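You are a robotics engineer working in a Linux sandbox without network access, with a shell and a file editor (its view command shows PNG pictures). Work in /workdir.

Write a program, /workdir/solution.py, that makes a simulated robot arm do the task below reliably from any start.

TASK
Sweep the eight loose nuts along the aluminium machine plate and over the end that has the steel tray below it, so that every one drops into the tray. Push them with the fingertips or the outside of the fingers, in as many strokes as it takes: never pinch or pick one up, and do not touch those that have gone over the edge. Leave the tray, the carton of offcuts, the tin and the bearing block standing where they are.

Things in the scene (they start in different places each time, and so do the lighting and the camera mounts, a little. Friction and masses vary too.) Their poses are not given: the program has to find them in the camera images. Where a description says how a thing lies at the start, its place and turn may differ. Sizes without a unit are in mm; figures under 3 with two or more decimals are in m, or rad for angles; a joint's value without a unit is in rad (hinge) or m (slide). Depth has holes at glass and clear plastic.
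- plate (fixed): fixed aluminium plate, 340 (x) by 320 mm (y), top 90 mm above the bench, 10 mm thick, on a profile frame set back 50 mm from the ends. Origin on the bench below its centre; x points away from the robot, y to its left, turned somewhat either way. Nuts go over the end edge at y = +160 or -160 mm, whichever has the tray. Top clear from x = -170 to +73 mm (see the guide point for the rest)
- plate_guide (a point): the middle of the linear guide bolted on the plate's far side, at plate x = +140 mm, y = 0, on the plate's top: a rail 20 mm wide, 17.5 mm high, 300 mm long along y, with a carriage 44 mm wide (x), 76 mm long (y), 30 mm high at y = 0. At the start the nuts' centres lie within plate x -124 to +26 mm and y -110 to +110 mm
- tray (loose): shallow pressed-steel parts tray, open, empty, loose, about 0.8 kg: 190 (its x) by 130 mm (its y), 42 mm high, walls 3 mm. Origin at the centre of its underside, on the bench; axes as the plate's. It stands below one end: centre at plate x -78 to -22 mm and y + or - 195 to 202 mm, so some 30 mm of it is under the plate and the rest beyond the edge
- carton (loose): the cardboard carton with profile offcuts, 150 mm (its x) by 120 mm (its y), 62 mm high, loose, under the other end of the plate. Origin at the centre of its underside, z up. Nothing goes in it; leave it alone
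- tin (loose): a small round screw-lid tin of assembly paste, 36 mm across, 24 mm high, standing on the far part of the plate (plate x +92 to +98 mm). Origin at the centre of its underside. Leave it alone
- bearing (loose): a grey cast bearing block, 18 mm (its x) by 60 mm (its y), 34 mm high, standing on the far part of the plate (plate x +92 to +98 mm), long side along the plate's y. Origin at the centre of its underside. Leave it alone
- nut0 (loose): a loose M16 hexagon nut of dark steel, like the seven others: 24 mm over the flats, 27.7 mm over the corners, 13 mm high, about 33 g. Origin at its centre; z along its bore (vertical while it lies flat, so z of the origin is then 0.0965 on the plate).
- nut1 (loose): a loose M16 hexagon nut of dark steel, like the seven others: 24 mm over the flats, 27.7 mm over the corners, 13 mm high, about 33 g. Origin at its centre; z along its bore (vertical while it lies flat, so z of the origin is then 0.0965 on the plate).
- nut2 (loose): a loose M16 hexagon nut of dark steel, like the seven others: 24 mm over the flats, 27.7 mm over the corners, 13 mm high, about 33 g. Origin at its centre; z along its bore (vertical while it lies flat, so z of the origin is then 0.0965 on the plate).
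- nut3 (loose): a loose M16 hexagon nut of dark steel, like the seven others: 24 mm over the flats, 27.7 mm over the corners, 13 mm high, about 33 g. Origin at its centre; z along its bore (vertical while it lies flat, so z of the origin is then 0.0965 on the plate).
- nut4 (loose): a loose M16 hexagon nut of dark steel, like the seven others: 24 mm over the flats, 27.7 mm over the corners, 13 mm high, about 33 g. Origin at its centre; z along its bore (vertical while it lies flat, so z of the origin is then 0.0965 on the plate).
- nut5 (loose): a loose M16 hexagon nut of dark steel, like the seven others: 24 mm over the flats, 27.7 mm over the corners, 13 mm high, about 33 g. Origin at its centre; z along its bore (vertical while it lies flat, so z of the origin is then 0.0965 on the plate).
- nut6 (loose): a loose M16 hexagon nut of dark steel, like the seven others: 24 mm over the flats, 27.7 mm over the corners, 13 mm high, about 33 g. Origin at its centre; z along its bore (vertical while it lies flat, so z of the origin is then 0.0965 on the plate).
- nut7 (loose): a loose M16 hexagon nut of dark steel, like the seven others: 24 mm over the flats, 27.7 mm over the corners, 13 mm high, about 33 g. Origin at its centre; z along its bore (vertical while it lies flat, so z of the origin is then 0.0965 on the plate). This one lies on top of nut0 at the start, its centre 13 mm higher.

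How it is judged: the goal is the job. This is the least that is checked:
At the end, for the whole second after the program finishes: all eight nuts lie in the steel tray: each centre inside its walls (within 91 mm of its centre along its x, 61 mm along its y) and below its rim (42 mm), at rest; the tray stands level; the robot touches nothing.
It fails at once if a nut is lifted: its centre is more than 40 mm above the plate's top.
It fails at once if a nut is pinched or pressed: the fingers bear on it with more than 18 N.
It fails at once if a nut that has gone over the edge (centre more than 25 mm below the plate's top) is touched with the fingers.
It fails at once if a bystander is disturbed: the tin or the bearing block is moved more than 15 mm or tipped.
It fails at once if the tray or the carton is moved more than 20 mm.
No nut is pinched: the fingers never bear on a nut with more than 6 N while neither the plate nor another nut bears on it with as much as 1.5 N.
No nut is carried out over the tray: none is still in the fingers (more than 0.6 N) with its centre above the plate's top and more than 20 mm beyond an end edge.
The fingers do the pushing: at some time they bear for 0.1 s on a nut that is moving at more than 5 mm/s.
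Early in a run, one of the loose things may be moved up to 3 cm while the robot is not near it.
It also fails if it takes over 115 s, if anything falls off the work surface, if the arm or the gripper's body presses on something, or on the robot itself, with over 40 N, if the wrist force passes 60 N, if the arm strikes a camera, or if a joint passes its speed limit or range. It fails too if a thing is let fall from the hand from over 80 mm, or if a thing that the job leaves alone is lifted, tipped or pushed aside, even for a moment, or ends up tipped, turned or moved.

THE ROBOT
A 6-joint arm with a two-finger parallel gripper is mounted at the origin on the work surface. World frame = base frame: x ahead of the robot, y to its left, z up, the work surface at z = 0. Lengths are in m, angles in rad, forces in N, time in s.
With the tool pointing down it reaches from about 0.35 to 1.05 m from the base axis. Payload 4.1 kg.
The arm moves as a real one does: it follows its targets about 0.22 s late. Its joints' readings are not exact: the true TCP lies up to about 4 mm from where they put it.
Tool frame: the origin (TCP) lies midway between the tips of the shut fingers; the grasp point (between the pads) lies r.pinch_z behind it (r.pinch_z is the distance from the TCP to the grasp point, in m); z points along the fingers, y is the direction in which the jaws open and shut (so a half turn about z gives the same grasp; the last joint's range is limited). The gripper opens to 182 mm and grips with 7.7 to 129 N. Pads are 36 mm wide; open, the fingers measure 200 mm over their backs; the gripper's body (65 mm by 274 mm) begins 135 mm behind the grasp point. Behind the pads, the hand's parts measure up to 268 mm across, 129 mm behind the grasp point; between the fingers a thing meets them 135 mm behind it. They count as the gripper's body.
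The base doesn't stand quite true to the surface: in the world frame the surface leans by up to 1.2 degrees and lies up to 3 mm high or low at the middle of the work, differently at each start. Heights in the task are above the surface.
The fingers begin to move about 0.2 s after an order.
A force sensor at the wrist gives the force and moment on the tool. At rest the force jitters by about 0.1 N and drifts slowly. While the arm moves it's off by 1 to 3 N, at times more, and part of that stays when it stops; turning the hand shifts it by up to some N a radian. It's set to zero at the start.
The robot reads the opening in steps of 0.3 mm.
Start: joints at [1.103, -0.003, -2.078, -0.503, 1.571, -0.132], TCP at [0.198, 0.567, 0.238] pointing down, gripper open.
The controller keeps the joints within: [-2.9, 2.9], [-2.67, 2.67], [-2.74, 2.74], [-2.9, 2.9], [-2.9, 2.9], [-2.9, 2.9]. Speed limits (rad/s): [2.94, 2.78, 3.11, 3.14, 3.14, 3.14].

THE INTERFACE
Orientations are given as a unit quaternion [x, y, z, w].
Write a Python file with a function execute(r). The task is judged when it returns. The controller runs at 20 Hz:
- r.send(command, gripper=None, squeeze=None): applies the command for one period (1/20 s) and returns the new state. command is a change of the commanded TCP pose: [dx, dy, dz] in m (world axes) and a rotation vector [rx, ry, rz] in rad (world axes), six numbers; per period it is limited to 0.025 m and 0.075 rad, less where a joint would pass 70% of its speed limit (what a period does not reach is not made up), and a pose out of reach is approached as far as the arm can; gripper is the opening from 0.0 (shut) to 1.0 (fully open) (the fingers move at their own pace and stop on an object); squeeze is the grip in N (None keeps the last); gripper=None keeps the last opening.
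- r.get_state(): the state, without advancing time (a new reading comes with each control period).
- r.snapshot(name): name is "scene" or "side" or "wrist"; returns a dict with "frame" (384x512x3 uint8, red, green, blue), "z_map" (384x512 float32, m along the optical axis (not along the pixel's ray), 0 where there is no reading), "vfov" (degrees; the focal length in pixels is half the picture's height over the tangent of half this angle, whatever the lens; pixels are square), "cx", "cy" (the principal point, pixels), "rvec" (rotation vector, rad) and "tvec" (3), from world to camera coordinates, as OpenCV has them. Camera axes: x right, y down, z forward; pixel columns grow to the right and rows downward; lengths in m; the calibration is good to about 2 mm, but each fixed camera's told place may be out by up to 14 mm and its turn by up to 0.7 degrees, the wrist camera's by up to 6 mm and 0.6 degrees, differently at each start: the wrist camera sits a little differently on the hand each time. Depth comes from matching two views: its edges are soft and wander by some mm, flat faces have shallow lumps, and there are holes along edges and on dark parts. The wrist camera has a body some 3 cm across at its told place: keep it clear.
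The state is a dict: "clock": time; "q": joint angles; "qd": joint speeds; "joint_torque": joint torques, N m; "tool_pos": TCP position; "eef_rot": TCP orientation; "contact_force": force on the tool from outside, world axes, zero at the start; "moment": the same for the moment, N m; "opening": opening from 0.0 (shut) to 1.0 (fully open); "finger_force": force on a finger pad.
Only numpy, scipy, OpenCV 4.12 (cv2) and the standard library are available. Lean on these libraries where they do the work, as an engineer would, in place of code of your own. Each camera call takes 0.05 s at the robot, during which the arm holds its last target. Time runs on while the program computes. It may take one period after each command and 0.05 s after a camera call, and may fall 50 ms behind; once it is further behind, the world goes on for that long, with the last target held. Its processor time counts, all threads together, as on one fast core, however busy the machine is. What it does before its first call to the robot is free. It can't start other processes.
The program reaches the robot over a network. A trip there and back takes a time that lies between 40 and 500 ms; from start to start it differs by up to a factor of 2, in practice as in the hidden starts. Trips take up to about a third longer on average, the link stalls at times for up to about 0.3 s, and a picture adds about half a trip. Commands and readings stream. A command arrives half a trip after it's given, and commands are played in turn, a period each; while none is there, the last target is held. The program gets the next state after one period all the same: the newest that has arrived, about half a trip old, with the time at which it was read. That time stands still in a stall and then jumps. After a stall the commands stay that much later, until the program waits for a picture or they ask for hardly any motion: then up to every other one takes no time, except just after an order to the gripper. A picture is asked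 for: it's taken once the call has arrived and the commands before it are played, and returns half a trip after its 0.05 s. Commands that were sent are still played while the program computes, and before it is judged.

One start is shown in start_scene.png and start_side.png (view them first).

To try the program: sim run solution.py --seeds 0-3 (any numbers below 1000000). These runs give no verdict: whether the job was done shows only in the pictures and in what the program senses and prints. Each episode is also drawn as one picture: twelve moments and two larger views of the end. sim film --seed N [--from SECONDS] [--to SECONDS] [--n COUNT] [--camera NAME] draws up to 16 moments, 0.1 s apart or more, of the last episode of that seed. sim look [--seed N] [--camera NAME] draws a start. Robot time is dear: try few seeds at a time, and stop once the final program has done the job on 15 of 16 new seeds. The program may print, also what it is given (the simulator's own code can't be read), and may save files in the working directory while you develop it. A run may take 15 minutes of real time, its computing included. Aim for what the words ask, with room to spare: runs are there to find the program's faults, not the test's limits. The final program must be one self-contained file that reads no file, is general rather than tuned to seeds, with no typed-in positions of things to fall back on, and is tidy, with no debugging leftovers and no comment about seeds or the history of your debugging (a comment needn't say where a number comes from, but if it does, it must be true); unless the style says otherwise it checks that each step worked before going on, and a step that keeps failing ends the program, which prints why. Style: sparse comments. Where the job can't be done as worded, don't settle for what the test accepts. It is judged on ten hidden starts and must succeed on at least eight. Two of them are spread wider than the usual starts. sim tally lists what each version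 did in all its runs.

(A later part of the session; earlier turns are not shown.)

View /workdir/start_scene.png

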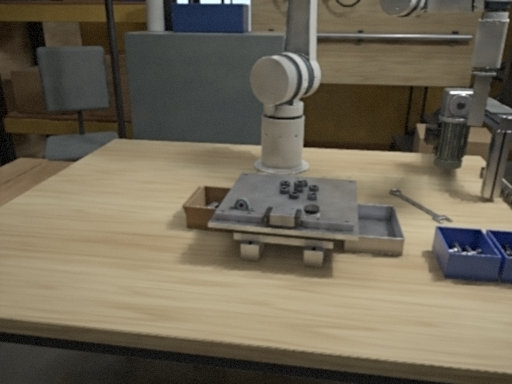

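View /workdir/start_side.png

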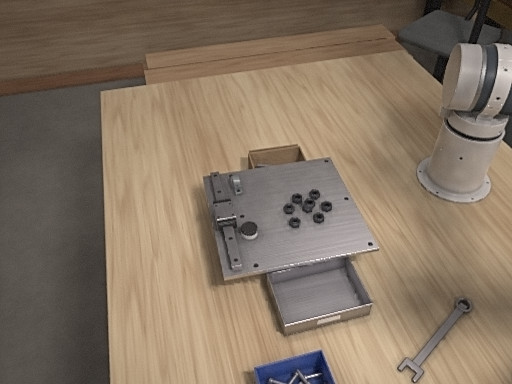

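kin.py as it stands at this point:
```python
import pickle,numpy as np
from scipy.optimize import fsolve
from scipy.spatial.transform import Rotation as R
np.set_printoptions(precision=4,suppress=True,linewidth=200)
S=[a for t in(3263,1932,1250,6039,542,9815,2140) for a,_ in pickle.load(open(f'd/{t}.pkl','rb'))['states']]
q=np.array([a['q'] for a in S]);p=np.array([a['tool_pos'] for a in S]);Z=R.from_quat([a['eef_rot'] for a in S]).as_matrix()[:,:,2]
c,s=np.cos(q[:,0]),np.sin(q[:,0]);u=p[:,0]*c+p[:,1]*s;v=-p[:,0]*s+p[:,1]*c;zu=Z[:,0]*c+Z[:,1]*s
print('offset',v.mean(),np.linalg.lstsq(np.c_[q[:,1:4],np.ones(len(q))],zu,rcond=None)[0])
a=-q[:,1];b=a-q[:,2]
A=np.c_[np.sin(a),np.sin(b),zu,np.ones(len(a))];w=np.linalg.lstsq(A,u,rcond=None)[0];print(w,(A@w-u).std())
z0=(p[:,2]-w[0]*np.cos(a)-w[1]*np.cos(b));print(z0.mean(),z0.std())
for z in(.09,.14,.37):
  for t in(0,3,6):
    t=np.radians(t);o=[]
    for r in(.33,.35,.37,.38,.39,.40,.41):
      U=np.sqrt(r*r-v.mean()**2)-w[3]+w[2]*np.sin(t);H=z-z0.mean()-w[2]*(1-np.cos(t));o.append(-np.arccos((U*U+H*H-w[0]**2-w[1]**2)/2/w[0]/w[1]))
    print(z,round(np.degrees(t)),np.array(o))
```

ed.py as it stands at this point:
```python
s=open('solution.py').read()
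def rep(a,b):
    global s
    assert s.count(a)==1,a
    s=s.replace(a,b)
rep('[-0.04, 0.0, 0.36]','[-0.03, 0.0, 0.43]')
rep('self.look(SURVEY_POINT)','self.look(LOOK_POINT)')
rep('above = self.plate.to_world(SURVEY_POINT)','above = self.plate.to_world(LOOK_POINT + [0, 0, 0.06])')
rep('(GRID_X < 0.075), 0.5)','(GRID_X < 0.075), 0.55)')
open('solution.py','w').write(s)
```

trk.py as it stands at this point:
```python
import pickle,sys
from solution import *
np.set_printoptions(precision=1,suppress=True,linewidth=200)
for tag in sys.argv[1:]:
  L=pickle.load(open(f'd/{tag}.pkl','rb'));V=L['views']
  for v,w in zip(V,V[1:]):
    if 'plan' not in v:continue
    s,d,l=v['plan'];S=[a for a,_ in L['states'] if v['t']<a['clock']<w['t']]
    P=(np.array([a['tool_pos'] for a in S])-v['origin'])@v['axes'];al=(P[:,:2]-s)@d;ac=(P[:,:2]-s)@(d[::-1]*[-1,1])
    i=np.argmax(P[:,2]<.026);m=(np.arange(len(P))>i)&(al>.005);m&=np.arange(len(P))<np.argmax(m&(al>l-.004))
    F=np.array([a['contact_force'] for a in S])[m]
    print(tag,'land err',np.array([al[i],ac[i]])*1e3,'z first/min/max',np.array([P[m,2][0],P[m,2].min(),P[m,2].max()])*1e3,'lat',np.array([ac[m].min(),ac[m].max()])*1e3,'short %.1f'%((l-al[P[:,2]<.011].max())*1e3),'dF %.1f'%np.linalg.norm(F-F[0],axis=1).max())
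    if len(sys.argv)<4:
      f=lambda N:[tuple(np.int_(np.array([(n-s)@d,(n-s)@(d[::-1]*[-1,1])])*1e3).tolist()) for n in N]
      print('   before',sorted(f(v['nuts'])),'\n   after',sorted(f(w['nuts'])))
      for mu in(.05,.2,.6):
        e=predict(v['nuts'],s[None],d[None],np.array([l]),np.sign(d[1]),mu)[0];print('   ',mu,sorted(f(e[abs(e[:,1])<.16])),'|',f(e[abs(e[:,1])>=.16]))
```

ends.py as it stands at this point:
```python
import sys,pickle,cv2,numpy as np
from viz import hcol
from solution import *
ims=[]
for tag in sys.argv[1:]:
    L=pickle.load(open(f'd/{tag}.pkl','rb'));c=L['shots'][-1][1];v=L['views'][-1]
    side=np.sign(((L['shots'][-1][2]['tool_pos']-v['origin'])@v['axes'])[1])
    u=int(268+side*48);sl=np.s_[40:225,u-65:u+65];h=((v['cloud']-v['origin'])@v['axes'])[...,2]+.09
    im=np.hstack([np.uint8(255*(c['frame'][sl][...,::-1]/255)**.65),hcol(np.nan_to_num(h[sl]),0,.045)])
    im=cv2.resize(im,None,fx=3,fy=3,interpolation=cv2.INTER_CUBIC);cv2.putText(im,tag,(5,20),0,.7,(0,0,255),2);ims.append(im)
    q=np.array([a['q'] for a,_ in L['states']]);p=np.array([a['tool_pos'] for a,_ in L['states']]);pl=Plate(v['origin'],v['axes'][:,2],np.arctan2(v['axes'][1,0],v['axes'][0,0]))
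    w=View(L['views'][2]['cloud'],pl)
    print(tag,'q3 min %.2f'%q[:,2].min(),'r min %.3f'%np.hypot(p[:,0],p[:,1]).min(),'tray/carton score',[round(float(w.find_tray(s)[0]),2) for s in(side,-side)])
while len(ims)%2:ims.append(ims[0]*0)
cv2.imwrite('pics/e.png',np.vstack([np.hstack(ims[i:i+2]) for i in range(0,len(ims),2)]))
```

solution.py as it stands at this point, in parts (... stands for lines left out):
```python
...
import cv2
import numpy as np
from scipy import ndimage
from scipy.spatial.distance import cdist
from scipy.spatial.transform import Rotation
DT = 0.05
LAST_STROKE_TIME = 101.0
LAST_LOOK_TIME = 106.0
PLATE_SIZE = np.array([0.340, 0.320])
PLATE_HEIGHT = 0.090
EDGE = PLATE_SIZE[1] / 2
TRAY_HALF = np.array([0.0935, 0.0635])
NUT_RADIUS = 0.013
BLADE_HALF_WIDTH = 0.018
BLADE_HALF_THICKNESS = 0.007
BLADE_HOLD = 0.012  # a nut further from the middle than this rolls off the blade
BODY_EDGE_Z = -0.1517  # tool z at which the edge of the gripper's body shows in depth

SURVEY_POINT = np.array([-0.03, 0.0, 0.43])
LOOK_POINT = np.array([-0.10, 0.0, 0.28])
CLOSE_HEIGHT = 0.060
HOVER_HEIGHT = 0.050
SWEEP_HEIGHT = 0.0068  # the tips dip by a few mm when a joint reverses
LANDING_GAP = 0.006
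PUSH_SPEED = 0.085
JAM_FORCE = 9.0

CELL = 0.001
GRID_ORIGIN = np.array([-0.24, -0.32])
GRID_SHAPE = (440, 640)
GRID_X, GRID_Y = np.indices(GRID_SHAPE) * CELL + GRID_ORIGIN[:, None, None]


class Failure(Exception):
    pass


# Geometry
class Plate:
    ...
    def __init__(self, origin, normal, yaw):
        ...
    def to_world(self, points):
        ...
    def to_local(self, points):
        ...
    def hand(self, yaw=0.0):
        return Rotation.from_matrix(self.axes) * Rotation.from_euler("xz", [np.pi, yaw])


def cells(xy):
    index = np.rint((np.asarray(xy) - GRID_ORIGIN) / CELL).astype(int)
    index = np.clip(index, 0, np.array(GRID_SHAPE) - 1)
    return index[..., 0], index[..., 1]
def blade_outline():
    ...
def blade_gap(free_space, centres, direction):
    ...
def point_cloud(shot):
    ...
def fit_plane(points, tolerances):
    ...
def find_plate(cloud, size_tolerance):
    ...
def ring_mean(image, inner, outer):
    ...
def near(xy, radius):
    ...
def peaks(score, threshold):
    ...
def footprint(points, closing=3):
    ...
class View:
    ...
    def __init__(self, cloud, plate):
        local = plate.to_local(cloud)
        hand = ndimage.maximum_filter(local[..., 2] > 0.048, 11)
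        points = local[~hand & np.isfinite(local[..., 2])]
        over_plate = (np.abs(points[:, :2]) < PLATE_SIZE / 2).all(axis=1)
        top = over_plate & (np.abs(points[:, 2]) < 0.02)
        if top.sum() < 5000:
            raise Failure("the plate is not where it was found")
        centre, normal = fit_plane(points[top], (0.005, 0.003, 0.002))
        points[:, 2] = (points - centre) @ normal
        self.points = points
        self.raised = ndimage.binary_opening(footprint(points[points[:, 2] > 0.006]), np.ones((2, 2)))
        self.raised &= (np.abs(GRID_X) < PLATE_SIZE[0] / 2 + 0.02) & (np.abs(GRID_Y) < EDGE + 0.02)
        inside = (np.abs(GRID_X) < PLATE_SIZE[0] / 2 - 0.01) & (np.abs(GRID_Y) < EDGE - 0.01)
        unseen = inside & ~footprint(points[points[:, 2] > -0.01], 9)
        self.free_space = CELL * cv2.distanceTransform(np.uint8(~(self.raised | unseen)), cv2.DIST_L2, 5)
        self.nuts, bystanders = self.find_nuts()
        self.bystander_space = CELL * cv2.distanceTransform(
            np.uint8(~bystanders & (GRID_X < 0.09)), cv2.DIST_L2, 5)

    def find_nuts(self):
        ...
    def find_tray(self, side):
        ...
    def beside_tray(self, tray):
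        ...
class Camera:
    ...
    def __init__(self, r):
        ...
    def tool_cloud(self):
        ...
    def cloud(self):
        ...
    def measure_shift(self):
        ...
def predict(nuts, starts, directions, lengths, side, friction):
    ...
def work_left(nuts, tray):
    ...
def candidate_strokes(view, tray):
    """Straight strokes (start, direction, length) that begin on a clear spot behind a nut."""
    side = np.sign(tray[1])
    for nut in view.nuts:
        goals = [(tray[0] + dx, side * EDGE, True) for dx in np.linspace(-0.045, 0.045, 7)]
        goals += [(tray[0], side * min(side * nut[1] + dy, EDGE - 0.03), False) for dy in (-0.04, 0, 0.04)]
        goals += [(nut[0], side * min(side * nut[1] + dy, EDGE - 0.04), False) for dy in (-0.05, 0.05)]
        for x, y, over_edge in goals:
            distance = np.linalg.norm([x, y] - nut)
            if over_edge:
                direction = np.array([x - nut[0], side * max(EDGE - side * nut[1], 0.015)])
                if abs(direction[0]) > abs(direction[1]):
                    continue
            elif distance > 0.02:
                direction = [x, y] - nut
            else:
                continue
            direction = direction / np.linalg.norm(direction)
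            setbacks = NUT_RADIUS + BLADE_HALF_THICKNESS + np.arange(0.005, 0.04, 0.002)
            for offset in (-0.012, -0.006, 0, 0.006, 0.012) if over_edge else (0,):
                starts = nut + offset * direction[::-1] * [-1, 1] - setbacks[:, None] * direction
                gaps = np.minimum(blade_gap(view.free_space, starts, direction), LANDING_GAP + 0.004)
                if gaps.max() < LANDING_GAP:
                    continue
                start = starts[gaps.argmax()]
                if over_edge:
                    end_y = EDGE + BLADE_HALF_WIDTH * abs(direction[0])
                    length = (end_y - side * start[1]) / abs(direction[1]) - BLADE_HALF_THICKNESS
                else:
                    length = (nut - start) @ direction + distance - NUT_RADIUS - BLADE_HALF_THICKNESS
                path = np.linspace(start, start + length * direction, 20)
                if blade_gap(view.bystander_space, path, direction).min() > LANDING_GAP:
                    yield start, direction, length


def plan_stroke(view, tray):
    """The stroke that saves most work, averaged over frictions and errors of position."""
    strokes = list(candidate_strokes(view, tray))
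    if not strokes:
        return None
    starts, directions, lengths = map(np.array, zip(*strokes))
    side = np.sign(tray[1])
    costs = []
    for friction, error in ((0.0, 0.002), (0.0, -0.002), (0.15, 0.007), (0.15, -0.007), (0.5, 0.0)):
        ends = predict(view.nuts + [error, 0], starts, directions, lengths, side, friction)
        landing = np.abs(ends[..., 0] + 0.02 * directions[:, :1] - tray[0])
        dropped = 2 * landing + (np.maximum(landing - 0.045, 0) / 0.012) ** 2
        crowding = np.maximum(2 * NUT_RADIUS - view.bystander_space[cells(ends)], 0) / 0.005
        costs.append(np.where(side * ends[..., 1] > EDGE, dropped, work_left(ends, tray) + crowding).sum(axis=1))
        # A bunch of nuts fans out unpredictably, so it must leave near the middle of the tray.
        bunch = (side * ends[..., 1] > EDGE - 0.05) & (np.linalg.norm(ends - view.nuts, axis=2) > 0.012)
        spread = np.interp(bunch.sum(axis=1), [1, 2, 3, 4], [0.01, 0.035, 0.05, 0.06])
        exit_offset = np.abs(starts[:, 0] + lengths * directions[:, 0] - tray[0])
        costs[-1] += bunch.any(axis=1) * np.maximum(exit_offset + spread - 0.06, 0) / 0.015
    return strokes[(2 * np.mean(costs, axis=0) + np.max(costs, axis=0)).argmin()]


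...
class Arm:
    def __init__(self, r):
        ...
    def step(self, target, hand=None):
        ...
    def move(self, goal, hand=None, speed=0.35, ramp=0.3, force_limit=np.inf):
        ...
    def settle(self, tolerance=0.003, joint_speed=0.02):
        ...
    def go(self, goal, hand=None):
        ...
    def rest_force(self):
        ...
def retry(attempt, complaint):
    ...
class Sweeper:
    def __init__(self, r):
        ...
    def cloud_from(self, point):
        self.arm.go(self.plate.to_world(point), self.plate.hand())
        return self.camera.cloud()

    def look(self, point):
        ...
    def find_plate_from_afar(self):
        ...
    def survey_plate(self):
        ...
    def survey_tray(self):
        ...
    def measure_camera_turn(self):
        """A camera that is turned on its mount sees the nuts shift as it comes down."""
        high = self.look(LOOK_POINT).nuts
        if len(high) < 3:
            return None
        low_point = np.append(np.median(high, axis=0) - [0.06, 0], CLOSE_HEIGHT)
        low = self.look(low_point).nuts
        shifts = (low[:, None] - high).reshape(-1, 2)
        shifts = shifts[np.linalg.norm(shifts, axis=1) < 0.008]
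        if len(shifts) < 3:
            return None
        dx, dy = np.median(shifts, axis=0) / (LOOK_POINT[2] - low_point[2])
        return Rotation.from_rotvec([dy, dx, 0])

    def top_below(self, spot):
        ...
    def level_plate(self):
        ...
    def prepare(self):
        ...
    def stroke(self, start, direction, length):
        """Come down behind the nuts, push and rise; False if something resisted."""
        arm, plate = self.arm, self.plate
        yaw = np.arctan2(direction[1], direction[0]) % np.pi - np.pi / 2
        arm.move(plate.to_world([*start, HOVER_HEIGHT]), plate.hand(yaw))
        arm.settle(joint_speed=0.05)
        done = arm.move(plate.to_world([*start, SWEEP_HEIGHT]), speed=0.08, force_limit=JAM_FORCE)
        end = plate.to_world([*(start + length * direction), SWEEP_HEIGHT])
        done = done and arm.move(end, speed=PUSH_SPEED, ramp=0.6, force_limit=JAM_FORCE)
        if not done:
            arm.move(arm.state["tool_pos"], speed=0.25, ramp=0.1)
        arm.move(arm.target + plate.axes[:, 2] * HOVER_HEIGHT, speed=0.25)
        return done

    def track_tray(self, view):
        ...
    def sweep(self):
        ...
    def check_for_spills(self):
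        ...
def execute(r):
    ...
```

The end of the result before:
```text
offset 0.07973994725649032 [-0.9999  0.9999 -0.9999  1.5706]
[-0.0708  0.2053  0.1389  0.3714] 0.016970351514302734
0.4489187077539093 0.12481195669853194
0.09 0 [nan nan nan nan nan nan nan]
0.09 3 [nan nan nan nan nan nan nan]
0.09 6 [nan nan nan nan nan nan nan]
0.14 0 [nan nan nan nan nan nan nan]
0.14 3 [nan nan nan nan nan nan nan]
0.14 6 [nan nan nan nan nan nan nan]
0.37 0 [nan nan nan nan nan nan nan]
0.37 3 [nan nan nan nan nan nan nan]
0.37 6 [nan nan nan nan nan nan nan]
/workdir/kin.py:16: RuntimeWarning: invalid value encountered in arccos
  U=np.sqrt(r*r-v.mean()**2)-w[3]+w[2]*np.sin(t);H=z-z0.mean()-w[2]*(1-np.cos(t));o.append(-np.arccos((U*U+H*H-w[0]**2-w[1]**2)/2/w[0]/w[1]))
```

```bash
cd /workdir; sed -i '/^a=-q/,$d' kin.py; cat >> kin.py <<'E'
a=-q[:,1];b=a+q[:,2];g=b-q[:,3];y=p[:,2]+1j*u
for name,bb in(('b',b),('b2',a-q[:,2])):
  for sg in(1,-1):
    A=np.c_[np.exp(1j*sg*a),np.exp(1j*sg*bb),np.exp(1j*sg*g),np.ones(len(a))];w=np.linalg.lstsq(A,y,rcond=None)[0];print(name,sg,w,abs(A@w-y).std())
print(np.linalg.svd(q[:,1:4]-q[:,1:4].mean(0),full_matrices=False)[1:])
for i in np.argsort(q[:,2])[:400:40]:print(q[i],p[i],np.hypot(*p[i,:2]))
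E
python3 kin.py
```

```text
offset 0.07973994725649032 [-0.9999  0.9999 -0.9999  1.5706]
b 1 [-0.2934+0.1386j  0.2782+0.2731j  0.1888-0.1203j  0.5639+0.942j ] 0.017084591472889214
b -1 [0.4482+0.0001j 0.4265+0.j     0.2232+0.3155j 0.3116-0.0005j] 9.757715185736506e-06
b2 1 [-0.1838-0.6183j  0.3532-0.18j    0.1772+0.0102j  0.4398+0.9344j] 0.014452760154715286
b2 -1 [-0.0447+0.6599j  0.1186+0.3901j  0.2962+0.2079j  0.2118-0.0849j] 0.013813040392667727
(array([38.1914, 13.6066,  0.5544]), array([[-0.4025,  0.4155,  0.8157],
       [ 0.7135,  0.7006, -0.0048],
       [ 0.5735, -0.5801,  0.5785]]))
[-0.1824 -0.1963 -2.6942 -0.9238  1.5886 -0.3981] [0.3991 0.0121 0.0938] 0.39928375597988425
[ 0.0013 -0.1588 -2.6683 -0.9466  1.5868  0.4236] [0.4062 0.0843 0.0963] 0.41486131926512104
[-0.2597 -0.173  -2.6465 -0.8892  1.5699  0.0976] [ 0.4121 -0.0283  0.0998] 0.41304809997238867
[-0.1839 -0.3566 -2.6336 -0.7045  1.5886 -0.3923] [0.3991 0.0116 0.139 ] 0.399262958312299
[-0.4196 -0.0911 -2.6219 -0.9536  1.5869 -0.6281] [ 0.4218 -0.0965  0.0916] 0.4327247690496905
[-0.2136 -0.3709 -2.6084 -0.665   1.5925 -0.1654] [ 0.4041 -0.0001  0.1497] 0.40406816469153245
[ 0.0019 -0.366  -2.6004 -0.6718  1.5841  0.2064] [0.4008 0.0837 0.1537] 0.4093964645145234
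[ 0.1166 -0.0674 -2.5914 -0.9648  1.5868  0.5379] [0.4305 0.1348 0.0982] 0.4510737461860096
[-0.0032 -0.4008 -2.5777 -0.6135  1.5841  0.2006] [0.401  0.0816 0.1675] 0.4091999857231512
[-0.2536 -0.0408 -2.5757 -0.9606  1.5878 -0.2681] [ 0.4534 -0.0307  0.0928] 0.45441644857106894
```

```bash
cd /workdir; cat > ed.py <<'E'
s=open('solution.py').read()
def rep(a,b):
    global s
    assert s.count(a)==1,a
    s=s.replace(a,b)
rep('JAM_FORCE = 9.0\n','''JAM_FORCE = 9.0

# Near the base the fingers must lean inward, or the elbow runs out of range.
NEAREST_REACH = 0.345
UPRIGHT_REACH = 0.405
MAX_LEAN = 0.125
''')
rep('        self.points = points\n','        self.points = points\n        self.plate = plate\n')
rep('''[np.pi, yaw])
''','''[np.pi, yaw])

    def nearest_to_base(self, start, end):
        """World x and y of the point of a stroke that is nearest the robot's base."""
        path = self.to_world(np.linspace([*start, 0], [*end, 0], 20))[:, :2]
        return path[np.linalg.norm(path, axis=1).argmin()]
''')
rep('''                if blade_gap(view.bystander_space, path, direction).min() > LANDING_GAP:''','''                in_reach = np.linalg.norm(view.plate.nearest_to_base(start, path[-1])) > NEAREST_REACH
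                if in_reach and blade_gap(view.bystander_space, path, direction).min() > LANDING_GAP:''')
a=s.index('        yaw = np.arctan2(direction[1]');b=s.index('        if not done:')
s=s[:a]+'''        end = start + length * direction
        yaw = np.arctan2(direction[1], direction[0]) % np.pi - np.pi / 2
        x, y = plate.nearest_to_base(start, end)
        reach = np.hypot(x, y)
        lean = np.interp(reach, [NEAREST_REACH, UPRIGHT_REACH], [MAX_LEAN, 0])
        hand = Rotation.from_rotvec(np.array([-y, x, 0]) * lean / reach) * plate.hand(yaw)
        height = SWEEP_HEIGHT + lean * BLADE_HALF_WIDTH / 2
        arm.move(plate.to_world([*start, HOVER_HEIGHT]), hand)
        arm.settle(joint_speed=0.05)
        done = (arm.move(plate.to_world([*start, height]), speed=0.08, force_limit=JAM_FORCE)
                and arm.move(plate.to_world([*end, height]), speed=PUSH_SPEED, ramp=0.6, force_limit=JAM_FORCE))
'''+s[b:]
open('solution.py','w').write(s)
E
python3 ed.py
(sed 's/^UPRIGHT_REACH = .*/UPRIGHT_REACH = 9.0/' solution.py; cat tail.py) > dev.py; sim run dev.py --seeds 2 | tee out.txt;  python3 trk.py 3539; python3 ends.py 3539
```

View /workdir/pics/e.png

```text
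seed 2: ran (61.11 s, 1.27 s of it while the program computed)
  peaks (forces smoothed over 0.04 s; joint_speed as a share of its limit): {'wrist_N': 3.01, 'joint_speed': 0.34}
  printed:
    level (array([86.]), array([ -3.2, -13.8])) t 18.8833 shift [ 5.8 -1.  -1. ] turn [4.5 0.  0. ] plate [ 483.2 -142.4   86.9] [ 947.8 -318.9   -7.7] [  3.8 -12.8 999.9]
    21.2 n 7 tray [-50. 198.] start [-102.5  -44. ] dir [3.1 9.5] len 214 True
    30.0 n 5 tray [-50. 198.] start [20.4 -9.4] dir [-3.5  9.4] len 181 True
    38.3 n 4 tray [-50. 198.] start [-59. -61.] dir [ 0. 10.] len 214 True
    47.0 n 1 tray [-50. 198.] start [-11.1 -41.6] dir [-1.6  9.9] len 200 True
    Done: the plate is clear and no nut is seen beside the tray.
    end 59.0917
    tag 3539
seed 2 drawn, picture: /workdir/pics/film_14_2.png
1 run
3539 land err [0.2 0.1] z first/min/max [7.2 5.3 8.7] lat [-0.1  4.5] short -0.2 dF 1.7
   before [(23, -31), (55, -66), (59, 0), (77, -33), (96, -75), (107, 0), (129, -49)] 
   after [(23, -31), (56, -66), (77, -32), (98, -76), (129, -49)]
    0.05 [(23, -31), (55, -66), (77, -33), (96, -75), (129, -49)] | [(220, 0), (217, 0)]
    0.2 [(23, -31), (55, -66), (77, -33), (96, -75), (129, -49)] | [(220, 0), (217, 0)]
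    0.6 [(23, -31), (55, -66), (77, -33), (96, -75), (129, -49)] | [(220, 0), (217, 0)]
3539 land err [-0.5 -0.7] z first/min/max [7.3 6.1 9.4] lat [-1.6  1.6] short -0.2 dF 2.1
   before [(9, 87), (13, 40), (38, 6), (50, 53), (80, 7)] 
   after [(9, 87), (12, 40), (50, 53), (151, 29)]
    0.05 [(9, 87), (13, 40), (50, 53), (169, 31)] | [(188, 5)]
    0.2 [(9, 87), (13, 40), (50, 53)] | [(188, 5), (189, 7)]
    0.6 [(9, 87), (13, 40), (50, 53)] | [(188, 5), (189, 7)]
3539 land err [ 0.2 -0. ] z first/min/max [8.6 7.3 9. ] lat [-1.   3.1] short 0.2 dF 2.3
   before [(28, 5), (48, -36), (79, -11), (182, 2)] 
   after [(48, -36)]
    0.05 [(48, -36), (96, -31)] | [(224, 5), (224, -14)]
    0.2 [(48, -36), (102, -31)] | [(224, 6), (225, 2)]
    0.6 [(48, -36), (138, -30)] | [(224, 6), (225, 2)]
3539 land err [0.2 0.1] z first/min/max [7.8 6.6 9.5] lat [-1.7  3.1] short 0.2 dF 2.1
   before [(31, 6)] 
   after []
    0.05 [] | [(208, 5)]
    0.2 [] | [(208, 5)]
    0.6 [] | [(208, 5)]
3539 q3 min -2.65 r min 0.355 tray/carton score [1.0, 0.27]
```

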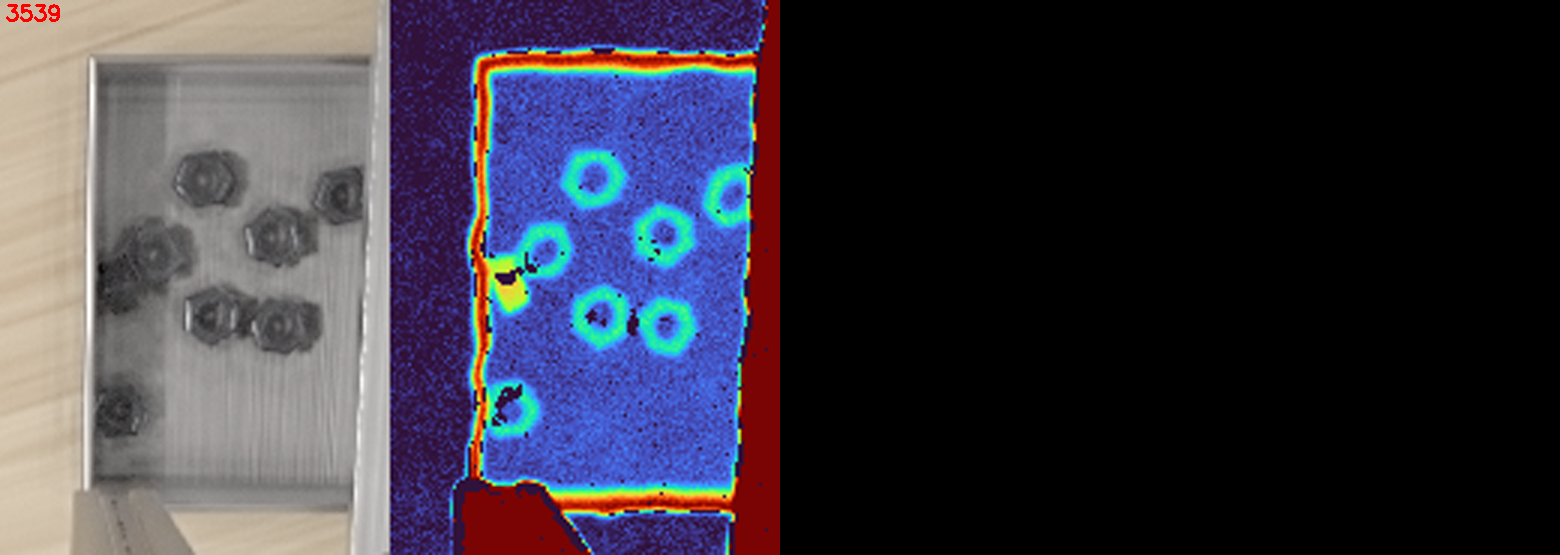

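```bash
cd /workdir; cat > ed.py <<'E'
s=open('solution.py').read()
def rep(a,b):
    global s
    assert s.count(a)==1,a
    s=s.replace(a,b)
rep('''        self.arm.go(self.plate.to_world(point), self.plate.hand())
''','''        goal = self.plate.to_world(point)
        goal[:2] *= max(1, NEAREST_VIEW / np.linalg.norm(goal[:2]))
        self.arm.go(goal, self.plate.hand())
''')
rep('CLOSE_HEIGHT = 0.060\n','NEAREST_VIEW = 0.37\nCLOSE_HEIGHT = 0.060\n')
rep('[0.06, 0], CLOSE_HEIGHT)','[0.055, 0], CLOSE_HEIGHT)')
rep('# the tips dip by a few mm when a joint reverses','# the tips dip by up to 3 mm during a stroke')
rep('''        costs.append(np.where(side * ends[..., 1] > EDGE, dropped, work_left(ends, tray) + crowding).sum(axis=1))
''','''        cost = np.where(side * ends[..., 1] > EDGE, dropped, work_left(ends, tray) + crowding).sum(axis=1)
''')
rep('''        exit_offset = np.abs(starts[:, 0] + lengths * directions[:, 0] - tray[0])
        costs[-1] += bunch.any(axis=1) * np.maximum(exit_offset + spread - 0.06, 0) / 0.015
''','''        costs.append(cost + bunch.any(axis=1) * np.maximum(exit_offset + spread - 0.06, 0) / 0.015)
''')
rep('    costs = []\n','    exit_offset = np.abs(starts[:, 0] + lengths * directions[:, 0] - tray[0])\n    costs = []\n')
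rep('averaged over frictions and errors of position','over a range of frictions and errors of position')
open('solution.py','w').write(s)
E
python3 ed.py; sed -n '1,45p;335,$p' solution.py
cat > mont.py <<'E'
import sys,glob,os,cv2,numpy as np
ims=[]
for s in range(int(sys.argv[1]),int(sys.argv[2])+1):
    im=cv2.imread(max(glob.glob(f'pics/film_*_{s}.png'),key=os.path.getmtime))[675:1005,60:580]
    im=np.uint8(255*(cv2.resize(im,None,fx=1.9,fy=1.9,interpolation=cv2.INTER_CUBIC)/255)**.65);cv2.putText(im,str(s),(5,25),0,.9,(0,0,255),2);ims.append(im)
cv2.imwrite('pics/m.png',np.vstack([np.hstack(ims[i:i+2]) for i in range(0,len(ims),2)]))
E
sim run solution.py --seeds 100-105; python3 mont.py 100 105
```

View /workdir/pics/m.png

```text
"""Sweep the nuts off the plate into the tray with the flat back of the shut fingers."""
import cv2
import numpy as np
from scipy import ndimage
from scipy.spatial.distance import cdist
from scipy.spatial.transform import Rotation

DT = 0.05
LAST_STROKE_TIME = 101.0
LAST_LOOK_TIME = 106.0

PLATE_SIZE = np.array([0.340, 0.320])
PLATE_HEIGHT = 0.090
EDGE = PLATE_SIZE[1] / 2
TRAY_HALF = np.array([0.0935, 0.0635])
NUT_RADIUS = 0.013
BLADE_HALF_WIDTH = 0.018
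BLADE_HALF_THICKNESS = 0.007
BLADE_HOLD = 0.012  # a nut further from the middle than this rolls off the blade
BODY_EDGE_Z = -0.1517  # tool z at which the edge of the gripper's body shows in depth

SURVEY_POINT = np.array([-0.03, 0.0, 0.43])
LOOK_POINT = np.array([-0.10, 0.0, 0.28])
NEAREST_VIEW = 0.37
CLOSE_HEIGHT = 0.060
HOVER_HEIGHT = 0.050
SWEEP_HEIGHT = 0.0068  # the tips dip by up to 3 mm during a stroke
LANDING_GAP = 0.006
PUSH_SPEED = 0.085
JAM_FORCE = 9.0

# Near the base the fingers must lean inward, or the elbow runs out of range.
NEAREST_REACH = 0.345
UPRIGHT_REACH = 0.405
MAX_LEAN = 0.125

CELL = 0.001
GRID_ORIGIN = np.array([-0.24, -0.32])
GRID_SHAPE = (440, 640)
GRID_X, GRID_Y = np.indices(GRID_SHAPE) * CELL + GRID_ORIGIN[:, None, None]


class Failure(Exception):
    pass

    side = np.sign(tray[1])
    exit_offset = np.abs(starts[:, 0] + lengths * directions[:, 0] - tray[0])
    costs = []
    for friction, error in ((0.0, 0.002), (0.0, -0.002), (0.15, 0.007), (0.15, -0.007), (0.5, 0.0)):
        ends = predict(view.nuts + [error, 0], starts, directions, lengths, side, friction)
        landing = np.abs(ends[..., 0] + 0.02 * directions[:, :1] - tray[0])
        dropped = 2 * landing + (np.maximum(landing - 0.045, 0) / 0.012) ** 2
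        crowding = np.maximum(2 * NUT_RADIUS - view.bystander_space[cells(ends)], 0) / 0.005
        cost = np.where(side * ends[..., 1] > EDGE, dropped, work_left(ends, tray) + crowding).sum(axis=1)
        # A bunch of nuts fans out unpredictably, so it must leave near the middle of the tray.
        bunch = (side * ends[..., 1] > EDGE - 0.05) & (np.linalg.norm(ends - view.nuts, axis=2) > 0.012)
        spread = np.interp(bunch.sum(axis=1), [1, 2, 3, 4], [0.01, 0.035, 0.05, 0.06])
        costs.append(cost + bunch.any(axis=1) * np.maximum(exit_offset + spread - 0.06, 0) / 0.015)
    return strokes[(2 * np.mean(costs, axis=0) + np.max(costs, axis=0)).argmin()]


# Motion

class Arm:
    def __init__(self, r):
        self.r = r
        self.state = r.get_state()
        self.target = np.array(self.state["tool_pos"])
        self.hand = Rotation.from_quat(self.state["eef_rot"])

    def step(self, target, hand=None):
        hand = self.hand if hand is None else hand
        command = np.concatenate([target - self.target, (hand * self.hand.inv()).as_rotvec()])
        self.state = self.r.send(command, gripper=0.0, squeeze=20.0)
        self.target, self.hand = target, hand

    def move(self, goal, hand=None, speed=0.35, ramp=0.3, force_limit=np.inf):
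        """Move in a straight line; False if the force changed by more than the limit."""
        start, start_hand, start_force = self.target, self.hand, self.state["contact_force"]
        turn = np.zeros(3) if hand is None else (hand * start_hand.inv()).as_rotvec()
        cruise = max(np.linalg.norm(goal - start) / speed, np.linalg.norm(turn) / 1.1, DT)
        profile = np.convolve(np.ones(int(np.ceil(cruise / DT))), np.ones(round(ramp / DT)))
        for share in np.cumsum(profile) / profile.sum():
            self.step(start + share * (goal - start), Rotation.from_rotvec(share * turn) * start_hand)
            if np.linalg.norm(self.state["contact_force"] - start_force) > force_limit:
                return False
        return True

    def settle(self, tolerance=0.003, joint_speed=0.02):
        for _ in range(60):
            self.step(self.target)
            error = np.linalg.norm(self.state["tool_pos"] - self.target)
            if error < tolerance and np.abs(self.state["qd"]).max() < joint_speed:
                return
        raise Failure(f"the arm does not settle: it is {error * 1000:.0f} mm from its target")

    def go(self, goal, hand=None):
        self.move(goal, hand)
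        self.settle()

    def rest_force(self):
        readings = []
        for _ in range(6):
            self.step(self.target)
            readings.append(self.state["contact_force"])
        return np.median(readings, axis=0)


# The job

def retry(attempt, complaint):
    for _ in range(3):
        result = attempt()
        if result is not None:
            return result
    raise Failure(complaint)


class Sweeper:
    def __init__(self, r):
        self.r = r
        self.arm = Arm(r)
        self.camera = Camera(r)
        self.plate = None
        self.tray = None
        self.bare_bench = None

    def cloud_from(self, point):
        goal = self.plate.to_world(point)
        goal[:2] *= max(1, NEAREST_VIEW / np.linalg.norm(goal[:2]))
        self.arm.go(goal, self.plate.hand())
        return self.camera.cloud()

    def look(self, point):
        return View(self.cloud_from(point), self.plate)

    def find_plate_from_afar(self):
        for name in ("side", "scene"):
            plate = find_plate(point_cloud(self.r.snapshot(name)), 0.04)
            if plate is not None:
                return plate
        return None

    def survey_plate(self):
        return find_plate(self.cloud_from(SURVEY_POINT), 0.015)

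    def survey_tray(self):
        view = self.look(LOOK_POINT)
        other, best = sorted((view.find_tray(side) for side in (-1, 1)), key=lambda fit: fit[0])
        return best[1] if best[0] > 0.6 and best[0] > other[0] + 0.15 else None

    def measure_camera_turn(self):
        """A camera that is turned on its mount sees the nuts shift as it comes down."""
        high = self.look(LOOK_POINT).nuts
        if len(high) < 3:
            return None
        low_point = np.append(np.median(high, axis=0) - [0.055, 0], CLOSE_HEIGHT)
        low = self.look(low_point).nuts
        shifts = (low[:, None] - high).reshape(-1, 2)
        shifts = shifts[np.linalg.norm(shifts, axis=1) < 0.008]
        if len(shifts) < 3:
            return None
        dx, dy = np.median(shifts, axis=0) / (LOOK_POINT[2] - low_point[2])
        return Rotation.from_rotvec([dy, dx, 0])

    def top_below(self, spot):
        """World point of the plate's top under the fingertips, seen from close by."""
        points = self.plate.to_local(self.cloud_from([*spot, CLOSE_HEIGHT])).reshape(-1, 3)
        points = points[(np.linalg.norm(points[:, :2] - spot, axis=1) < 0.09) & (np.abs(points[:, 2]) < 0.008)]
        if len(points) < 3000:
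            return None
        centre, normal = fit_plane(points, (0.004, 0.002, 0.0015))
        return self.plate.to_world([*spot, centre[2] - (spot - centre[:2]) @ normal[:2] / normal[2]])

    def level_plate(self):
        spots = np.array([[-0.10, 0.0], [-0.01, -0.11], [-0.01, 0.11]])
        tops = np.array([retry(lambda: self.top_below(spot), "the plate's top is not seen") for spot in spots])
        centre, normal = fit_plane(tops, (np.inf,))
        if np.linalg.norm(normal - self.plate.axes[:, 2]) > 0.025:
            return None
        origin = self.plate.origin - normal * ((self.plate.origin - centre) @ normal)
        return Plate(origin, normal, np.arctan2(self.plate.axes[1, 0], self.plate.axes[0, 0]))

    def prepare(self):
        self.plate = retry(self.find_plate_from_afar, "no fixed camera shows the plate")
        above = self.plate.to_world(LOOK_POINT + [0, 0, 0.06])
        self.arm.move(np.append(self.arm.target[:2], above[2]))
        self.arm.go(above, self.plate.hand())
        if self.arm.state["opening"] > 0.02:
            raise Failure("the fingers did not shut")
        self.camera.shift = retry(self.camera.measure_shift, "the wrist camera does not show the hand")
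        self.camera.turn = retry(self.measure_camera_turn, "too few nuts are seen to calibrate the camera")
        self.plate = retry(self.survey_plate, "the wrist camera does not show the plate's outline")
        self.tray = retry(self.survey_tray, "the tray is not seen at either end")
        self.plate = retry(self.level_plate, "the views disagree about the plate's slope")

    def stroke(self, start, direction, length):
        """Come down behind the nuts, push and rise; False if something resisted."""
        arm, plate = self.arm, self.plate
        end = start + length * direction
        yaw = np.arctan2(direction[1], direction[0]) % np.pi - np.pi / 2
        x, y = plate.nearest_to_base(start, end)
        reach = np.hypot(x, y)
        lean = np.interp(reach, [NEAREST_REACH, UPRIGHT_REACH], [MAX_LEAN, 0])
        hand = Rotation.from_rotvec(np.array([-y, x, 0]) * lean / reach) * plate.hand(yaw)
        height = SWEEP_HEIGHT + lean * BLADE_HALF_WIDTH / 2
        arm.move(plate.to_world([*start, HOVER_HEIGHT]), hand)
        arm.settle(joint_speed=0.05)
        done = (arm.move(plate.to_world([*start, height]), speed=0.08, force_limit=JAM_FORCE)
                and arm.move(plate.to_world([*end, height]), speed=PUSH_SPEED, ramp=0.6, force_limit=JAM_FORCE))
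        if not done:
            arm.move(arm.state["tool_pos"], speed=0.25, ramp=0.1)
        arm.move(arm.target + plate.axes[:, 2] * HOVER_HEIGHT, speed=0.25)
        return done

    def track_tray(self, view):
        score, tray = view.find_tray(np.sign(self.tray[1]))
        if score > 0.6:
            self.tray = tray

    def sweep(self):
        side = np.sign(self.tray[1])
        empty_looks = failures = 0
        before = None
        while failures < 4:
            # A repeated look is taken from elsewhere, to see what the fingers hid.
            offset = [0, 0.03 * side, 0] if (empty_looks + failures) % 2 == 0 else [0, 0.12 * side, 0.02]
            view = self.look(LOOK_POINT + offset)
            self.track_tray(view)
            if self.bare_bench is None:
                self.bare_bench = view.beside_tray(self.tray)[1]
            if len(view.nuts) == 0:
                empty_looks += 1
                if empty_looks == 2 or self.arm.state["clock"] > LAST_LOOK_TIME:
                    return
                continue
            empty_looks = 0
            if self.arm.state["clock"] > LAST_STROKE_TIME:
                raise Failure(f"out of time with {len(view.nuts)} nuts seen on the plate")
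            if before is not None and cdist(before, view.nuts).min(axis=1).max() < 0.006:
                failures += 1
            plan = plan_stroke(view, self.tray)
            if plan is not None and self.stroke(*plan):
                before = view.nuts
            else:
                before = None
                failures += 1
        raise Failure("the remaining nuts cannot be reached or do not move when pushed")

    def check_for_spills(self):
        if self.arm.state["clock"] > LAST_LOOK_TIME:
            raise Failure("the plate is clear, but there is no time to look round the tray")
        view = self.look([self.tray[0] - 0.04, np.sign(self.tray[1]) * (EDGE + 0.11), 0.22])
        spilt = view.beside_tray(self.tray)[0] & self.bare_bench
        if ring_mean(spilt, 0, 0.014).max() > 0.25:
            raise Failure("the plate is clear, but a nut lies beside the tray")


def execute(r):
    sweeper = Sweeper(r)
    try:
        sweeper.prepare()
        sweeper.sweep()
        sweeper.check_for_spills()
        print("Done: the plate is clear and no nut is seen beside the tray.")
    except Failure as failure:
        print(f"Stopped: {failure}.")
seed 100: ran (58.18 s, 1.09 s of it while the program computed)
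  peaks (forces smoothed over 0.04 s; joint_speed as a share of its limit): {'wrist_N': 2.91, 'joint_speed': 0.32}
  printed:
    Done: the plate is clear and no nut is seen beside the tray.
seed 101: ran (60.13 s, 1.22 s of it while the program computed)
  peaks (forces smoothed over 0.04 s; joint_speed as a share of its limit): {'wrist_N': 2.9, 'joint_speed': 0.33}
  printed:
    Done: the plate is clear and no nut is seen beside the tray.
seed 102: ran (65.29 s, 1.2 s of it while the program computed)
  peaks (forces smoothed over 0.04 s; joint_speed as a share of its limit): {'wrist_N': 2.78, 'joint_speed': 0.34}
  printed:
    Done: the plate is clear and no nut is seen beside the tray.
seed 103: ran (72.32 s, 1.44 s of it while the program computed)
  peaks (forces smoothed over 0.04 s; joint_speed as a share of its limit): {'wrist_N': 2.81, 'joint_speed': 0.35}
  printed:
    Done: the plate is clear and no nut is seen beside the tray.
seed 104: ran (59.53 s, 1.11 s of it while the program computed)
  peaks (forces smoothed over 0.04 s; joint_speed as a share of its limit): {'wrist_N': 2.86, 'joint_speed': 0.31}
  printed:
    Done: the plate is clear and no nut is seen beside the tray.
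seed 105: ran (58.28 s, 1.05 s of it while the program computed)
  peaks (forces smoothed over 0.04 s; joint_speed as a share of its limit): {'wrist_N': 2.79, 'joint_speed': 0.33}
  printed:
    Done: the plate is clear and no nut is seen beside the tray.
seed 100 drawn, picture: /workdir/pics/film_20_100.png
seed 101 drawn, picture: /workdir/pics/film_20_101.png
seed 102 drawn, picture: /workdir/pics/film_20_102.png
seed 103 drawn, picture: /workdir/pics/film_20_103.png
seed 104 drawn, picture: /workdir/pics/film_20_104.png
seed 105 drawn, picture: /workdir/pics/film_20_105.png
6 run
```

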